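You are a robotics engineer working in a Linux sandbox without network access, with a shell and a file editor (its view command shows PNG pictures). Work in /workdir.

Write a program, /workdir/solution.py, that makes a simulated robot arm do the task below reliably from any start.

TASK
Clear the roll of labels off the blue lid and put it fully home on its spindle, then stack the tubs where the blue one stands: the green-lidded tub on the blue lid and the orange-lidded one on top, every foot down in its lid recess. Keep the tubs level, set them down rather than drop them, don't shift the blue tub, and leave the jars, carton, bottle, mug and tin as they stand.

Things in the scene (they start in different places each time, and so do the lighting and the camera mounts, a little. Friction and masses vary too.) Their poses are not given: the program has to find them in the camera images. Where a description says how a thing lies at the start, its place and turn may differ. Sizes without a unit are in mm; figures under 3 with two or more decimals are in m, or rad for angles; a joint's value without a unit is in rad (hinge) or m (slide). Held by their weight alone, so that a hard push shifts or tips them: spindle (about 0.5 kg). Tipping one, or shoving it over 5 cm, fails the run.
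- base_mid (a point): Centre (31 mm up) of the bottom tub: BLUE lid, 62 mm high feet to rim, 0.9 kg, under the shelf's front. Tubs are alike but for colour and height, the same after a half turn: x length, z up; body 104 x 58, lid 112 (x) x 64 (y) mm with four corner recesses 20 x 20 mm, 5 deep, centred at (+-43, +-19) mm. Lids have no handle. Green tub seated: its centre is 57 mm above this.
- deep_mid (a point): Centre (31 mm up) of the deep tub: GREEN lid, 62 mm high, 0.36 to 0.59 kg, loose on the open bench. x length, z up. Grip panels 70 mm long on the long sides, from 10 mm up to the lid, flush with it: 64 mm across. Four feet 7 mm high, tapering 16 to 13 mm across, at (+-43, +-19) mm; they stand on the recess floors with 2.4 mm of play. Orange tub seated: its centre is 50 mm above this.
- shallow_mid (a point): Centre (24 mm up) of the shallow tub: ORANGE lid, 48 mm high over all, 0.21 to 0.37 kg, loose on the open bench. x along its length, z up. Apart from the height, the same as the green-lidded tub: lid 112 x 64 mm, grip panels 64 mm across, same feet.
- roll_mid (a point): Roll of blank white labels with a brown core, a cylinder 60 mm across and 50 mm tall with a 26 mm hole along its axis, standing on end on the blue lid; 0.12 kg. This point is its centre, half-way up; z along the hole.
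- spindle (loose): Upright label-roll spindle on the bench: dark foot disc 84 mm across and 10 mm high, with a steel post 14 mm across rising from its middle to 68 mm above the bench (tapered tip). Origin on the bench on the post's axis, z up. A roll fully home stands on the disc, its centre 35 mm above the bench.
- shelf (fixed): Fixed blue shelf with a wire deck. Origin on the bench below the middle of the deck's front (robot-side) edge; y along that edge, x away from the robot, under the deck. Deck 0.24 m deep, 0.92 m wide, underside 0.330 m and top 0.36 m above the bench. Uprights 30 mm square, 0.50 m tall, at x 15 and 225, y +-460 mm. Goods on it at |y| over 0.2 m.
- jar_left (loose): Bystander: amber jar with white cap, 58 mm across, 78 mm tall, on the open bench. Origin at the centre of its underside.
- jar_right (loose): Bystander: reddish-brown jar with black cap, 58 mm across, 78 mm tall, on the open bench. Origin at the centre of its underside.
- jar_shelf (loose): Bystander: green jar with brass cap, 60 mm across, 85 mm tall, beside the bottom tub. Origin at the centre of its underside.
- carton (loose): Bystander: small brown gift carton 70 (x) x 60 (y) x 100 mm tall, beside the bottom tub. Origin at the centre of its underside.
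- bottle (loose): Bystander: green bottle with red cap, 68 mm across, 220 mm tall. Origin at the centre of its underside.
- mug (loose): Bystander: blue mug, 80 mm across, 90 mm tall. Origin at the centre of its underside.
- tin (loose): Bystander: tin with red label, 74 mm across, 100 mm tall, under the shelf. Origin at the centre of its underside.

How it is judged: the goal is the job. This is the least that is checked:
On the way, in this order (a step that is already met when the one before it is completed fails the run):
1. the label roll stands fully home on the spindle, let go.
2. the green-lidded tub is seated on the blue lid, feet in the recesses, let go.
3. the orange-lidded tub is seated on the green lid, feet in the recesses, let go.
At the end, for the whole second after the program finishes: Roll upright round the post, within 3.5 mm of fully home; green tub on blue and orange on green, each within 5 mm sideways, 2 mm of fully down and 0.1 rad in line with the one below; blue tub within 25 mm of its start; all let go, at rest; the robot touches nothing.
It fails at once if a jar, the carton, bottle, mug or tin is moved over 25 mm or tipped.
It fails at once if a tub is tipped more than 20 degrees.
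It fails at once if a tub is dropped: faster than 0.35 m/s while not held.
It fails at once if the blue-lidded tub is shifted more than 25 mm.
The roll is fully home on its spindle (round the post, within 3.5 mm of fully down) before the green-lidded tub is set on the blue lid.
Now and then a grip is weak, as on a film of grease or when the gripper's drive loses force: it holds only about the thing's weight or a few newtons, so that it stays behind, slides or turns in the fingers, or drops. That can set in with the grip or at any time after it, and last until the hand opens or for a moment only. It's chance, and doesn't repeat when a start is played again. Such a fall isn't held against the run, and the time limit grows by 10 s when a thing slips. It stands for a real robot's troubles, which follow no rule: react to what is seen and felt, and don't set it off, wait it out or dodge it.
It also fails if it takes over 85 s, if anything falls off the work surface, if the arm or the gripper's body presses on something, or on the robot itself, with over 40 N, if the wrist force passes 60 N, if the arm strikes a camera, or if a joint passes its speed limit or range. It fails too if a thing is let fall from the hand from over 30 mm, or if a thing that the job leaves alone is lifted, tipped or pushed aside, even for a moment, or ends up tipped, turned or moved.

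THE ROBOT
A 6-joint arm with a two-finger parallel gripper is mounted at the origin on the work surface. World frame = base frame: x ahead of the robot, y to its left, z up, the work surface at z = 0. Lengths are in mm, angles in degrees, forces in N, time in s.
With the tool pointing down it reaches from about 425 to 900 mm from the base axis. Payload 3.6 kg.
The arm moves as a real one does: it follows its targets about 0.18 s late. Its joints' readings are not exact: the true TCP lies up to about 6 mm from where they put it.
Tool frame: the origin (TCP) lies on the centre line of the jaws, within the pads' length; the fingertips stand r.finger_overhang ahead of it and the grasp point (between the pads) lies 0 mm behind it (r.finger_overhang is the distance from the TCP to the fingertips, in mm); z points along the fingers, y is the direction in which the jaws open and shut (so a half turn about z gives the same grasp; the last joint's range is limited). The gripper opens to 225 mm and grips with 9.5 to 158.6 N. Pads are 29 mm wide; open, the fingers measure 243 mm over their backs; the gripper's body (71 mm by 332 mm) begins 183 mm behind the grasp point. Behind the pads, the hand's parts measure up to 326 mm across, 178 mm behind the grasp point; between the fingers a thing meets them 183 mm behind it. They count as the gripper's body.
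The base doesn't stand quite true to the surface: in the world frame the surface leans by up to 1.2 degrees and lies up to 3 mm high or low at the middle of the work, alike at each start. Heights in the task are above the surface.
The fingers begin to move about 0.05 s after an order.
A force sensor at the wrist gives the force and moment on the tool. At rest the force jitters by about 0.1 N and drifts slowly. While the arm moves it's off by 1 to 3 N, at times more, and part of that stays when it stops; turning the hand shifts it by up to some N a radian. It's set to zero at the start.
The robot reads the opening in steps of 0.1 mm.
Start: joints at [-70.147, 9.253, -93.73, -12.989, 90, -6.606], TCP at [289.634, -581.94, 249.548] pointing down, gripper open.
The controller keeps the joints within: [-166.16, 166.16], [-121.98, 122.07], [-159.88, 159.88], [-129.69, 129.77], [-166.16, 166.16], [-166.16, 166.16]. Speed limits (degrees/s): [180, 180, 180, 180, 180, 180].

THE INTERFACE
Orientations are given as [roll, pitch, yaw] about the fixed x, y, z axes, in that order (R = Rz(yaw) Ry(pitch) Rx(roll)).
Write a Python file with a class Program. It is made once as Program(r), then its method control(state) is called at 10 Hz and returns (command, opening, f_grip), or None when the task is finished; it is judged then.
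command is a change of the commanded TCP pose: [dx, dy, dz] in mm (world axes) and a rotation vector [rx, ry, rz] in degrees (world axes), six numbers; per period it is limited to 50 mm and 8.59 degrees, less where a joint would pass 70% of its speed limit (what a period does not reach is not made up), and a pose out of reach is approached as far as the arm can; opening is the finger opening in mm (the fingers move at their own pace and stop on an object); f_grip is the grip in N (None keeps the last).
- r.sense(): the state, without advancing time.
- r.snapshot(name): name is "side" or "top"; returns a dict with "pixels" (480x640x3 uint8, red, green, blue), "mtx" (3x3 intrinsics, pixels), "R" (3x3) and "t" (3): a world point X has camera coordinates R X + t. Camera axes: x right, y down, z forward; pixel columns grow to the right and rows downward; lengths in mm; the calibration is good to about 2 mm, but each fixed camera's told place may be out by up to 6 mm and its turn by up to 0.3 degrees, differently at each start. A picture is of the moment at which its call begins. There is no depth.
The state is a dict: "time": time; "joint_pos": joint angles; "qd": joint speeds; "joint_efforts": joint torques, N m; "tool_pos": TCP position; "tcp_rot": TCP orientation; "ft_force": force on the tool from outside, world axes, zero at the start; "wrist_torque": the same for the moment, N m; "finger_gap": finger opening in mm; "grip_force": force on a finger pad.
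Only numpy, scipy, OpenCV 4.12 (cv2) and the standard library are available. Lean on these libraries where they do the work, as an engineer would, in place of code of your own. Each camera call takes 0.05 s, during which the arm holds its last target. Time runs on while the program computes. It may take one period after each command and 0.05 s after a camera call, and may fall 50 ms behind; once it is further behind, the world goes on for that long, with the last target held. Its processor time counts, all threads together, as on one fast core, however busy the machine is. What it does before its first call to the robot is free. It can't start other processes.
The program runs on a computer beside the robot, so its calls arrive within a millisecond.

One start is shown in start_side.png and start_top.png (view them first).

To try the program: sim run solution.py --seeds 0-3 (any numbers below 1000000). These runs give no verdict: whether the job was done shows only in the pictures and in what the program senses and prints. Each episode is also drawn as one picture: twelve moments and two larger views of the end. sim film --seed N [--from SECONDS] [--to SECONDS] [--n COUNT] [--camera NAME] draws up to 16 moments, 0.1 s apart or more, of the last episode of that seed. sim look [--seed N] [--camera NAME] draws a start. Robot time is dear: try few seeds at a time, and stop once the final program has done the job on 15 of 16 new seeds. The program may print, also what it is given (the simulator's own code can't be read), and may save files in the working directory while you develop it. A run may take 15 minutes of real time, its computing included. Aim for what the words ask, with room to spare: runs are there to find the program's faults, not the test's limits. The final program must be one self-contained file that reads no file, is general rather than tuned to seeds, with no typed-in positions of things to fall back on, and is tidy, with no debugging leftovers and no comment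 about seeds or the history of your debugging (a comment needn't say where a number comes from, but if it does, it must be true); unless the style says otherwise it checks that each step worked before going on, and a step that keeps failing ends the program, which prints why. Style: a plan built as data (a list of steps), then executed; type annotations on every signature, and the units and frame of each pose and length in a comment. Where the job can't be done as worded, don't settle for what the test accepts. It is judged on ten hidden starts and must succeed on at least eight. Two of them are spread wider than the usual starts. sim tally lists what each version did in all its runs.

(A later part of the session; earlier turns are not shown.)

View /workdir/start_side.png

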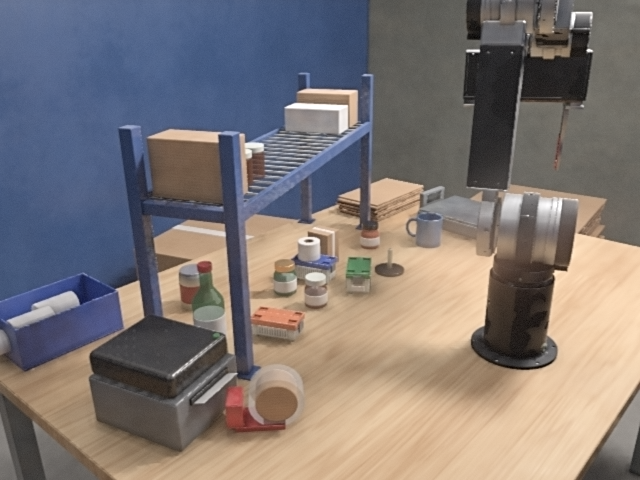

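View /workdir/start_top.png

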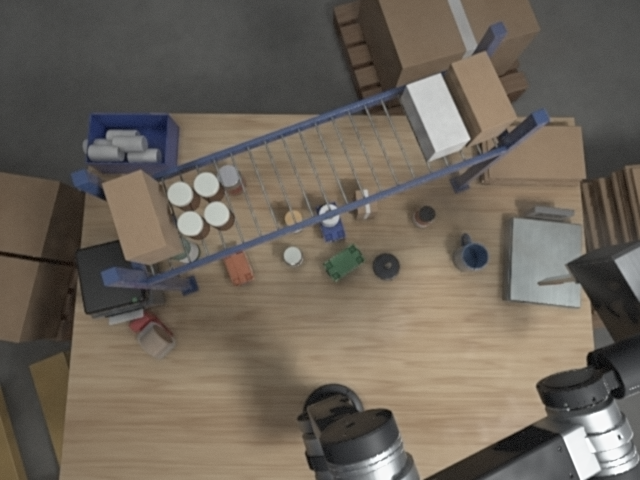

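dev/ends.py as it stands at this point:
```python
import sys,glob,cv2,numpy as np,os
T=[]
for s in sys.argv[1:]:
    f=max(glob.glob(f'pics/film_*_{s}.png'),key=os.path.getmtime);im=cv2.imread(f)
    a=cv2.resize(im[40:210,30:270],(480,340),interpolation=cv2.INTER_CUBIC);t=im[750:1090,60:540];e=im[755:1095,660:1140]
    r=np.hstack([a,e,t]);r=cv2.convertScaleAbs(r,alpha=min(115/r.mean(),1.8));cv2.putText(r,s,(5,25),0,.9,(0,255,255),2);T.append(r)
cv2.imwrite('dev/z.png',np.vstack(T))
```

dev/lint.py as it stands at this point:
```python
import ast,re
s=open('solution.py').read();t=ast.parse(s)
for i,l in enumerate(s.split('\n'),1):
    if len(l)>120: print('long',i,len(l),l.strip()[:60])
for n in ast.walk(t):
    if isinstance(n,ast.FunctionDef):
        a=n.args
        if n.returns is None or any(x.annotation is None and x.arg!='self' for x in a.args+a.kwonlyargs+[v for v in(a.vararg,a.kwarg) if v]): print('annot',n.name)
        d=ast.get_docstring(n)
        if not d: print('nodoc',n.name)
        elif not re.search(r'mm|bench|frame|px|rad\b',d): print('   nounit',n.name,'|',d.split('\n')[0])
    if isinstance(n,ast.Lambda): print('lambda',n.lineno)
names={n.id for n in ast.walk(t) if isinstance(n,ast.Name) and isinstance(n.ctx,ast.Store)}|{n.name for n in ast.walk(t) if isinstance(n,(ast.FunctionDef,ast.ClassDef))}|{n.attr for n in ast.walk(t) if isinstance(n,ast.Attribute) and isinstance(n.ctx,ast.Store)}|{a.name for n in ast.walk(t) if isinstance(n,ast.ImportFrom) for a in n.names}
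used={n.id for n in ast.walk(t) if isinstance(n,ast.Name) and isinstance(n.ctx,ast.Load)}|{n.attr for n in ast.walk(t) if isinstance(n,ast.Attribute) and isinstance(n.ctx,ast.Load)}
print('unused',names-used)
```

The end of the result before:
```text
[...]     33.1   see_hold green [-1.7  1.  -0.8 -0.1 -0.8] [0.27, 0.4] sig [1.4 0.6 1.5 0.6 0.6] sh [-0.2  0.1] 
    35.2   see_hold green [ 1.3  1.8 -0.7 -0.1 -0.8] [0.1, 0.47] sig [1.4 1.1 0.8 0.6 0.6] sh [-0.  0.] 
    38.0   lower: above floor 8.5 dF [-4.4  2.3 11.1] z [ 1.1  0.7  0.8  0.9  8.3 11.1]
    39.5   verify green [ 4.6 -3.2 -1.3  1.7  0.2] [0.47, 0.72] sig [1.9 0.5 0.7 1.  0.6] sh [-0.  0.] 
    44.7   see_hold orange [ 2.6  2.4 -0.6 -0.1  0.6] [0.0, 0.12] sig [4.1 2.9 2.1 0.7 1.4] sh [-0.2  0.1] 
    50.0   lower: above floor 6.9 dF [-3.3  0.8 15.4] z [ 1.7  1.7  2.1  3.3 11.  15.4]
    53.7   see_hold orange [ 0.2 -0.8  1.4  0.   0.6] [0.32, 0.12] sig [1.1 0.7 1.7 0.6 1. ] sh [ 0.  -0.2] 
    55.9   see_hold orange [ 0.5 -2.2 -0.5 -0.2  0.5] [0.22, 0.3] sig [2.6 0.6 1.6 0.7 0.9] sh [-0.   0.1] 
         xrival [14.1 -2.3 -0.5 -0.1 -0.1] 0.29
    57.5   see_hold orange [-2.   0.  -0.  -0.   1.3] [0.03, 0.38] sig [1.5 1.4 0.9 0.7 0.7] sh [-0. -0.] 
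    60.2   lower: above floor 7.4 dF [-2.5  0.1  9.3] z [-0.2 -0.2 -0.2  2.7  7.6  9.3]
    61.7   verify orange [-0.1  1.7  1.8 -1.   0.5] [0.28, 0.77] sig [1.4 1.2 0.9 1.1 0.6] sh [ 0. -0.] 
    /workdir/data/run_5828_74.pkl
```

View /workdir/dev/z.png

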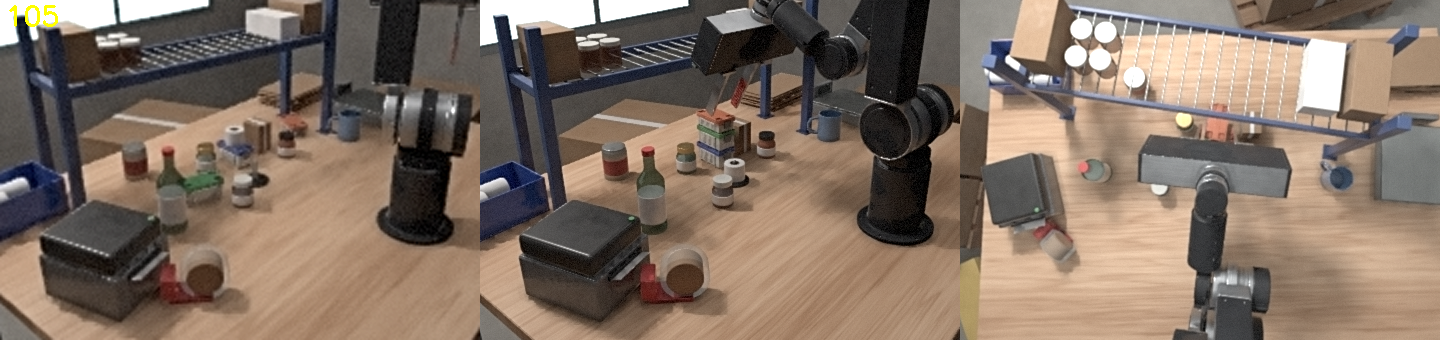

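```bash
cd /workdir && sim run solution.py --seeds 110-113 | tee -a dev/final_logs.txt | grep -v drawn | cut -c1-170; python3 dev/ends.py 110 111 112 113
```

View /workdir/dev/z.png

```text
seed 110: ran (51.17 s, 1.17 s of it while the program computed)
  peaks (forces smoothed over 0.04 s; joint_speed as a share of its limit): {'wrist_N': 12.09, 'joint_speed': 0.49}
  printed:
    15.0 s: roll is on spindle: 1.0 mm aside, 0.8 mm high, 79% of its outline seen.
    29.3 s: green is on blue: 1.0 mm aside, -0.9 mm high, 42% of its outline seen.
    49.8 s: orange is on green: 1.0 mm aside, 0.4 mm high, 47% of its outline seen.
    Done: the roll is home and the tubs are stacked.
seed 111: ran (71.61 s, 1.41 s of it while the program computed)
  peaks (forces smoothed over 0.04 s; joint_speed as a share of its limit): {'wrist_N': 9.79, 'joint_speed': 0.49}
  printed:
    13.5 s: roll is on spindle: 1.3 mm aside, 0.9 mm high, 60% of its outline seen.
    17.2 s: green on blue, try 1: the grip has gone weak.
    43.2 s: green is on blue: 2.1 mm aside, -0.5 mm high, 62% of its outline seen.
    70.3 s: orange is on green: 1.1 mm aside, 0.4 mm high, 59% of its outline seen.
    Done: the roll is home and the tubs are stacked.
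seed 112: ran (66.67 s, 1.07 s of it while the program computed)
  peaks (forces smoothed over 0.04 s; joint_speed as a share of its limit): {'wrist_N': 15.06, 'joint_speed': 0.47}
  printed:
    13.9 s: roll is on spindle: 0.2 mm aside, 0.8 mm high, 83% of its outline seen.
    25.1 s: green on blue, try 1: the grip has gone weak.
    41.0 s: green is on blue: 1.1 mm aside, -0.7 mm high, 59% of its outline seen.
    65.3 s: orange is on green: 0.6 mm aside, 0.4 mm high, 69% of its outline seen.
    Done: the roll is home and the tubs are stacked.
seed 113: ran (62.11 s, 1.11 s of it while the program computed)
  peaks (forces smoothed over 0.04 s; joint_speed as a share of its limit): {'wrist_N': 11.88, 'joint_speed': 0.49}
  printed:
    13.5 s: roll is on spindle: 1.9 mm aside, 2.0 mm high, 90% of its outline seen.
    39.8 s: green is on blue: 2.3 mm aside, -0.0 mm high, 68% of its outline seen.
    60.8 s: orange is on green: 0.8 mm aside, -0.2 mm high, 75% of its outline seen.
    Done: the roll is home and the tubs are stacked.
4 run
```

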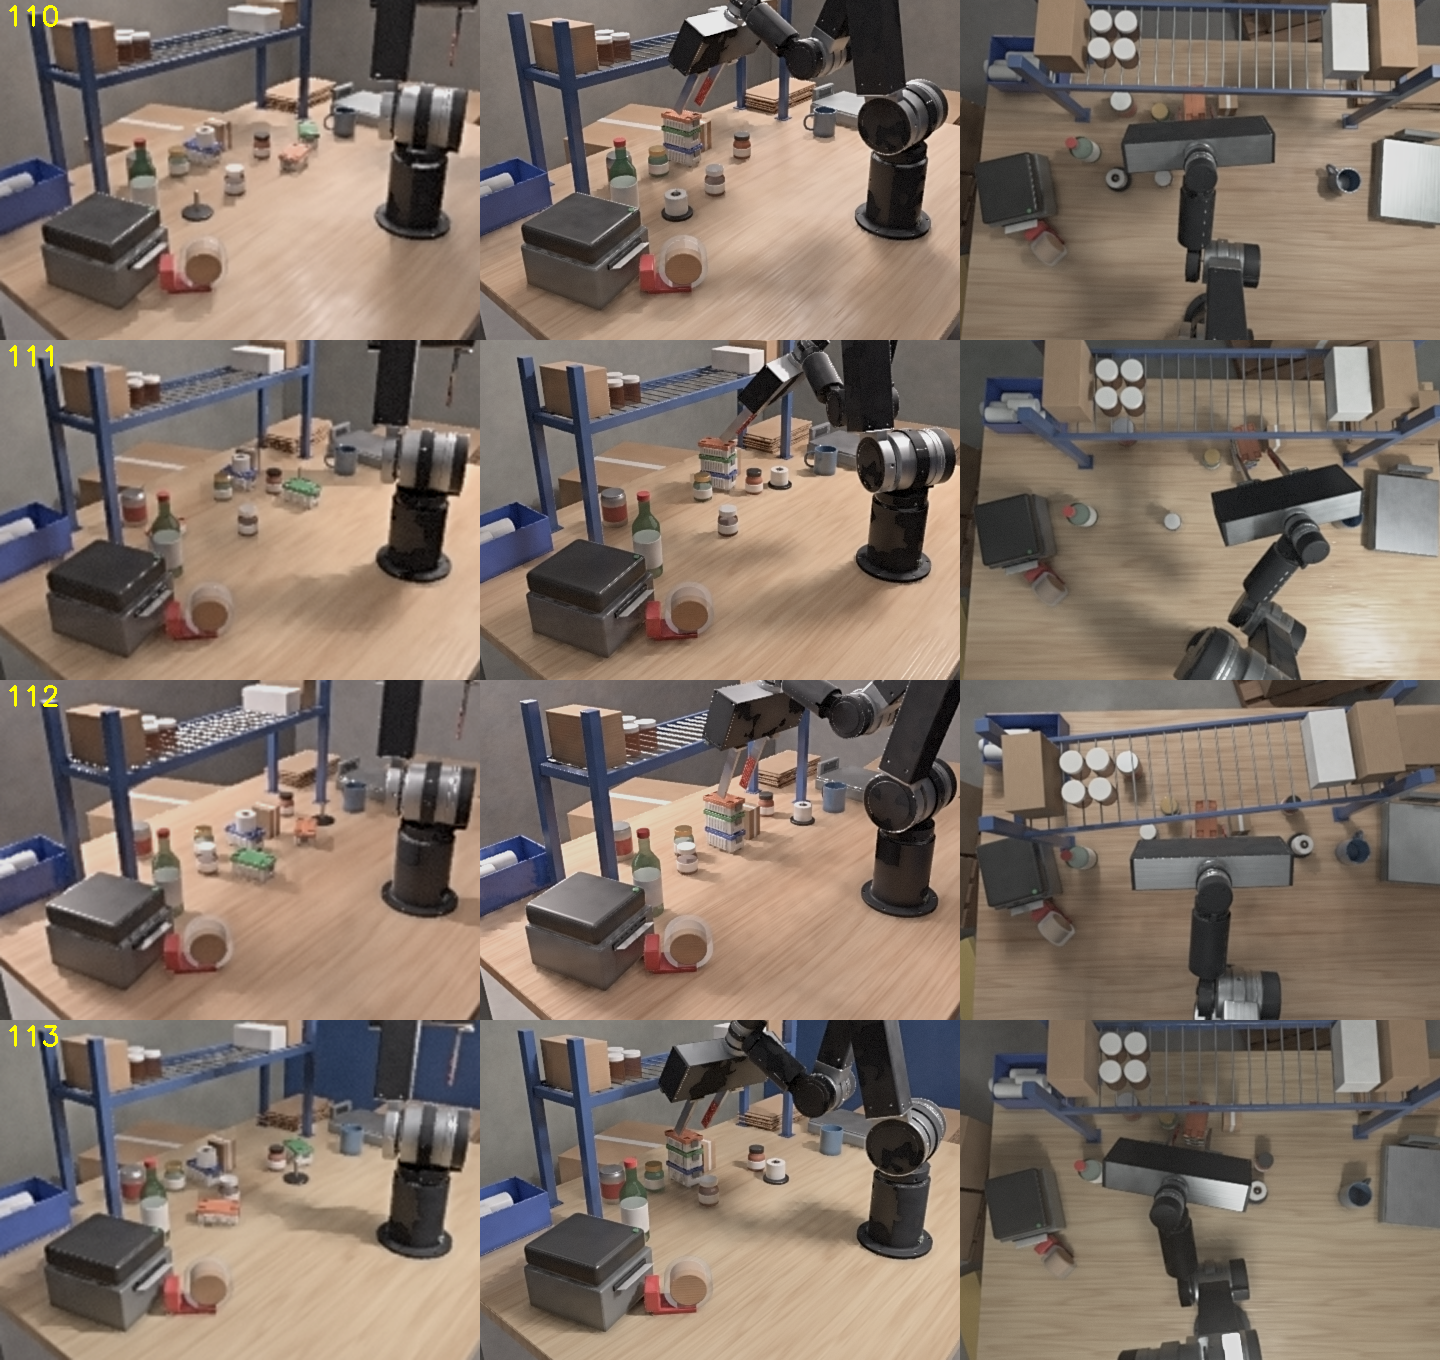

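```bash
cd /workdir && sim run solution.py --seeds 114-117 | tee -a dev/final_logs.txt | grep -v drawn | cut -c1-170; python3 dev/ends.py 114 115 116 117
```

View /workdir/dev/z.png

```text
seed 114: ran (53.28 s, 1.27 s of it while the program computed)
  peaks (forces smoothed over 0.04 s; joint_speed as a share of its limit): {'wrist_N': 14.13, 'joint_speed': 0.49}
  printed:
    14.9 s: roll is on spindle: 1.9 mm aside, -0.1 mm high, 92% of its outline seen.
    37.3 s: green is on blue: 0.8 mm aside, -0.5 mm high, 59% of its outline seen.
    51.9 s: orange is on green: 2.2 mm aside, -0.0 mm high, 52% of its outline seen.
    Done: the roll is home and the tubs are stacked.
seed 115: ran (62.7 s, 1.6 s of it while the program computed)
  peaks (forces smoothed over 0.04 s; joint_speed as a share of its limit): {'wrist_N': 10.75, 'joint_speed': 0.52}
  printed:
    15.1 s: roll is on spindle: 1.8 mm aside, 1.0 mm high, 76% of its outline seen.
    41.0 s: green is on blue: 2.0 mm aside, -0.4 mm high, 58% of its outline seen.
    61.4 s: orange is on green: 2.0 mm aside, 0.0 mm high, 59% of its outline seen.
    Done: the roll is home and the tubs are stacked.
seed 116: ran (51.3 s, 1.2 s of it while the program computed)
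  peaks (forces smoothed over 0.04 s; joint_speed as a share of its limit): {'wrist_N': 11.62, 'joint_speed': 0.51}
  printed:
    13.6 s: roll is on spindle: 1.9 mm aside, 0.5 mm high, 88% of its outline seen.
    30.6 s: green is on blue: 0.4 mm aside, 0.3 mm high, 70% of its outline seen.
    50.0 s: orange is on green: 0.6 mm aside, 0.6 mm high, 57% of its outline seen.
    Done: the roll is home and the tubs are stacked.
seed 117: ran (53.83 s, 1.43 s of it while the program computed)
  peaks (forces smoothed over 0.04 s; joint_speed as a share of its limit): {'wrist_N': 14.42, 'joint_speed': 0.5}
  printed:
    13.8 s: roll is on spindle: 0.7 mm aside, -0.7 mm high, 65% of its outline seen.
    35.9 s: green is on blue: 0.7 mm aside, -1.1 mm high, 57% of its outline seen.
    52.5 s: orange is on green: 1.7 mm aside, 0.3 mm high, 40% of its outline seen.
    Done: the roll is home and the tubs are stacked.
4 run
```

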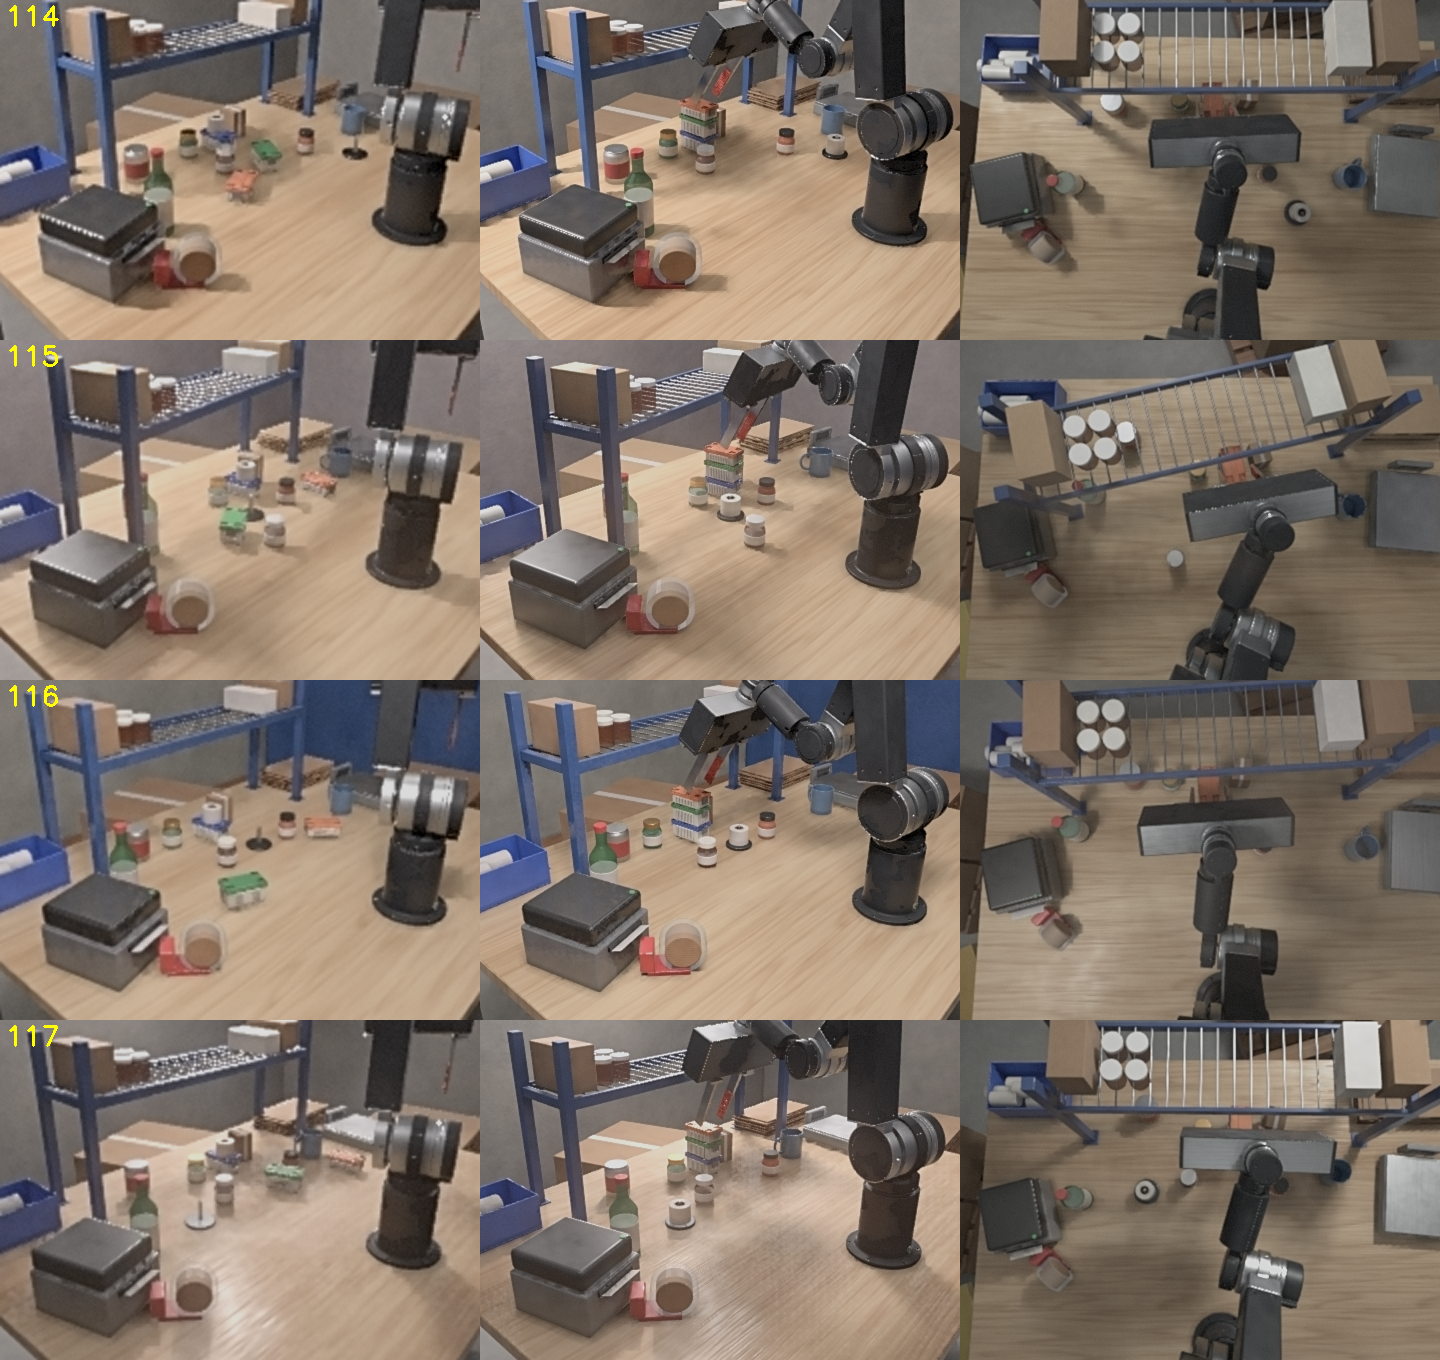

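```bash
cd /workdir && sim run solution.py --seeds 118-121 | tee -a dev/final_logs.txt | grep -v drawn | cut -c1-170; python3 dev/ends.py 118 119 120 121
```

View /workdir/dev/z.png

```text
seed 118: ran (73.18 s, 2.98 s of it while the program computed)
  peaks (forces smoothed over 0.04 s; joint_speed as a share of its limit): {'wrist_N': 9.5, 'joint_speed': 0.52}
  printed:
    14.1 s: roll is on spindle: 1.0 mm aside, 2.3 mm high, 86% of its outline seen.
    18.7 s: green on blue, try 1: the grip has gone weak.
    50.9 s: green is on blue: 4.1 mm aside, -0.2 mm high, 59% of its outline seen.
    71.8 s: orange is on green: 0.9 mm aside, 0.3 mm high, 37% of its outline seen.
    Done: the roll is home and the tubs are stacked.
seed 119: ran (59.83 s, 1.33 s of it while the program computed)
  peaks (forces smoothed over 0.04 s; joint_speed as a share of its limit): {'wrist_N': 9.6, 'joint_speed': 0.5}
  printed:
    14.8 s: roll is on spindle: 2.1 mm aside, -2.1 mm high, 51% of its outline seen.
    36.3 s: green is on blue: 0.5 mm aside, 1.1 mm high, 78% of its outline seen.
    58.5 s: orange is on green: 0.9 mm aside, 0.4 mm high, 62% of its outline seen.
    Done: the roll is home and the tubs are stacked.
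seed 120: ran (49.61 s, 1.21 s of it while the program computed)
  peaks (forces smoothed over 0.04 s; joint_speed as a share of its limit): {'wrist_N': 12.15, 'joint_speed': 0.48}
  printed:
    5.2 s: roll on spindle, try 1: the grip has gone weak.
    21.1 s: roll is on spindle: 1.3 mm aside, 1.6 mm high, 82% of its outline seen.
    34.8 s: green is on blue: 0.6 mm aside, -0.9 mm high, 47% of its outline seen.
    48.3 s: orange is on green: 0.2 mm aside, 0.1 mm high, 62% of its outline seen.
    Done: the roll is home and the tubs are stacked.
seed 121: ran (69.9 s, 1.5 s of it while the program computed)
  peaks (forces smoothed over 0.04 s; joint_speed as a share of its limit): {'wrist_N': 15.69, 'joint_speed': 0.49}
  printed:
    14.2 s: roll is on spindle: 1.2 mm aside, 0.5 mm high, 89% of its outline seen.
    27.9 s: green on blue, try 1: the grip has gone weak.
    47.0 s: green is on blue: 1.6 mm aside, 0.2 mm high, 64% of its outline seen.
    68.5 s: orange is on green: 1.6 mm aside, 0.2 mm high, 59% of its outline seen.
    Done: the roll is home and the tubs are stacked.
4 run
```

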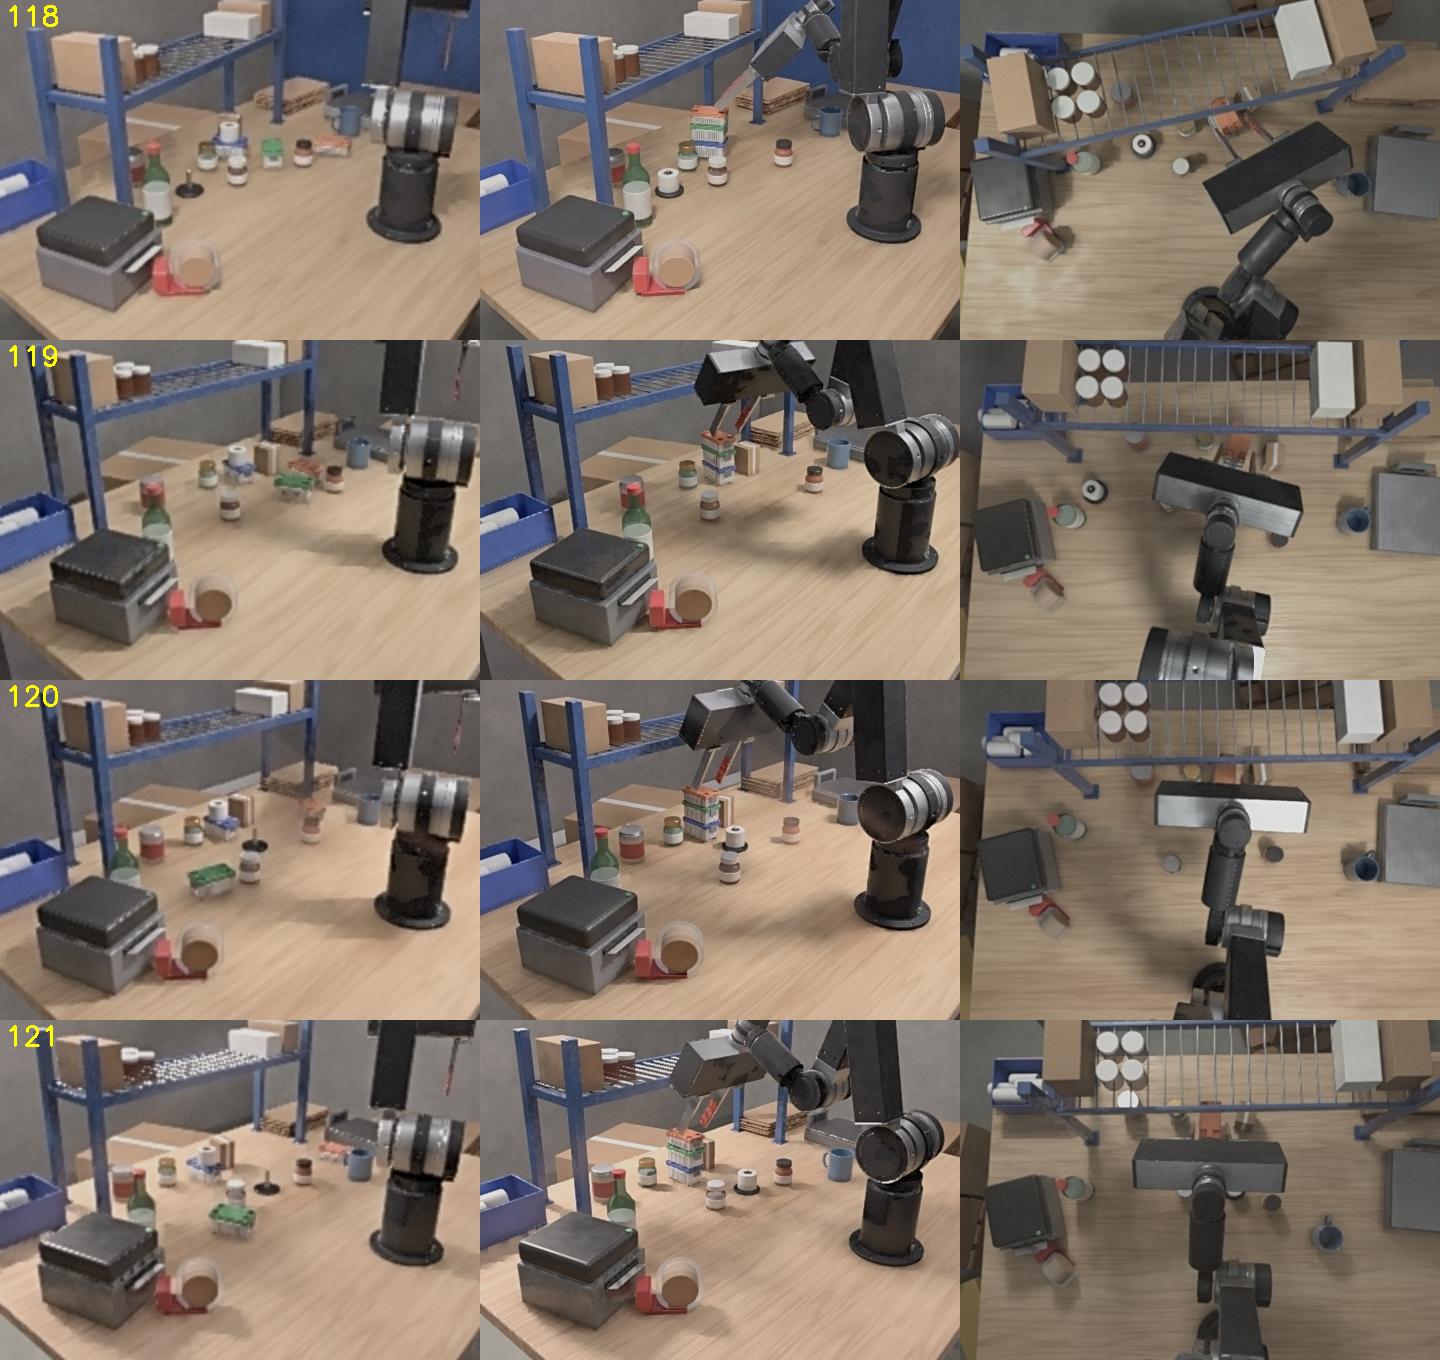

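```bash
cd /workdir && sim tally | tail -1; sim run solution.py --seeds 122-125 | tee -a dev/final_logs.txt | grep -v drawn | cut -c1-170; python3 dev/ends.py 122 123 124 125; sim tally | tail -4
```

View /workdir/dev/z.png

```text
version 22, solution.py as it stands: 12 runs, on seeds 110-121; peak wrist force 16 N, highest fall 0 mm, largest shift of a thing to be left alone 0 mm
seed 122: ran (59.43 s, 1.43 s of it while the program computed)
  peaks (forces smoothed over 0.04 s; joint_speed as a share of its limit): {'wrist_N': 11.56, 'joint_speed': 0.49}
  printed:
    14.8 s: roll is on spindle: 1.1 mm aside, 0.7 mm high, 83% of its outline seen.
    37.5 s: green is on blue: 0.8 mm aside, 1.2 mm high, 48% of its outline seen.
    58.1 s: orange is on green: 0.2 mm aside, 0.3 mm high, 43% of its outline seen.
    Done: the roll is home and the tubs are stacked.
seed 123: ran (61.98 s, 1.38 s of it while the program computed)
  peaks (forces smoothed over 0.04 s; joint_speed as a share of its limit): {'wrist_N': 8.87, 'joint_speed': 0.51}
  printed:
    14.4 s: roll is on spindle: 1.0 mm aside, 1.9 mm high, 83% of its outline seen.
    39.9 s: green is on blue: 0.7 mm aside, 0.5 mm high, 59% of its outline seen.
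    60.6 s: orange is on green: 0.4 mm aside, 0.9 mm high, 58% of its outline seen.
    Done: the roll is home and the tubs are stacked.
seed 124: ran (91.86 s, 2.26 s of it while the program computed)
  peaks (forces smoothed over 0.04 s; joint_speed as a share of its limit): {'wrist_N': 19.59, 'joint_speed': 0.53}
  printed:
    7.4 s: roll on spindle, try 1: the grip has gone weak.
    27.7 s: roll is on spindle: 1.1 mm aside, 2.2 mm high, 79% of its outline seen.
    44.5 s: green on blue, try 1: the grip has gone weak.
    64.1 s: green is on blue: 1.4 mm aside, -1.2 mm high, 52% of its outline seen.
    90.5 s: orange is on green: 1.5 mm aside, 0.2 mm high, 57% of its outline seen.
    Done: the roll is home and the tubs are stacked.
seed 125: ran (51.08 s, 1.38 s of it while the program computed)
  peaks (forces smoothed over 0.04 s; joint_speed as a share of its limit): {'wrist_N': 10.27, 'joint_speed': 0.5}
  printed:
    13.4 s: roll is on spindle: 0.9 mm aside, 1.1 mm high, 88% of its outline seen.
    35.1 s: green is on blue: 0.5 mm aside, 0.2 mm high, 63% of its outline seen.
    49.7 s: orange is on green: 1.4 mm aside, 0.9 mm high, 63% of its outline seen.
    Done: the roll is home and the tubs are stacked.
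4 run
version 19, solution.py: 8 runs, on seeds 100-107; peak wrist force 19 N, highest fall 0 mm, largest shift of a thing to be left alone 0 mm
version 20, dev/probe3.py: 1 runs, on seeds 105; peak wrist force 0 N, highest fall 0 mm, largest shift of a thing to be left alone 0 mm
version 21, dev/sol.py: 1 runs, on seeds 105; peak wrist force 11 N, highest fall 0 mm, largest shift of a thing to be left alone 1 mm
version 22, solution.py as it stands: 16 runs, on seeds 110-125; peak wrist force 20 N, highest fall 2 mm, largest shift of a thing to be left alone 0 mm
```

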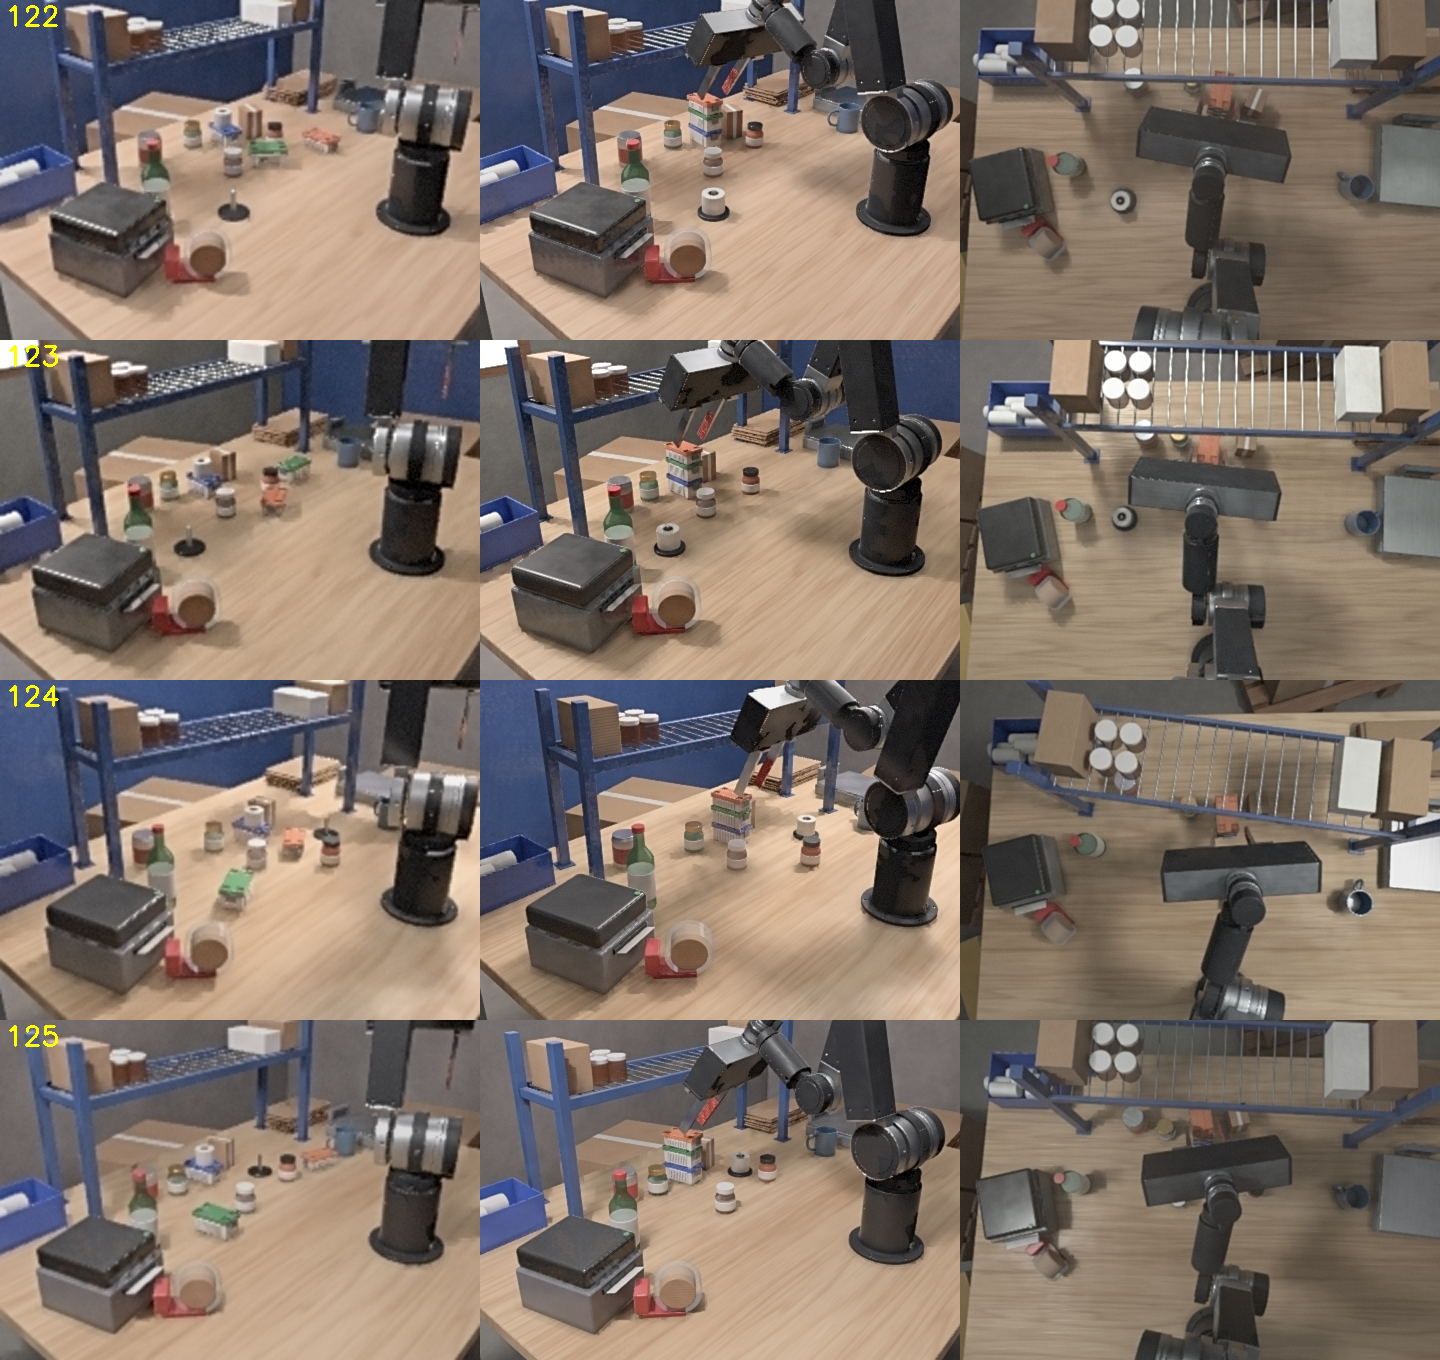

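```bash
cd /workdir && grep -nEi "seed|debug|todo|open\(|pickle|^import|^from|print\(" solution.py; python3 dev/lint.py | grep -v nounit; wc -l solution.py; sim tally | tail -1
```

```text
13:from __future__ import annotations
15:import copy
16:from dataclasses import dataclass
17:from typing import Any, Callable, Generator, Iterable, Optional
19:import cv2
20:import numpy as np
21:from scipy.ndimage import map_coordinates
22:from scipy.sparse import csr_matrix
23:from scipy.sparse.csgraph import dijkstra
24:from scipy.spatial.transform import Rotation
1186:            print("Done: the roll is home and the tubs are stacked.")
1188:            print(f"Stopped: {failure}.")
1200:                print(f"{self.arm.state['time']:.1f} s: {step.thing} on {step.target}, try {attempt}: {failure}.")
1438:        print(f"{self.arm.state['time']:.1f} s: {thing} is on {step.target}: {found}.")
unused {'annotations', 'Program', 'control', '__init__', '_'}
1477 solution.py
version 22, solution.py as it stands: 16 runs, on seeds 110-125; peak wrist force 20 N, highest fall 2 mm, largest shift of a thing to be left alone 0 mm
```

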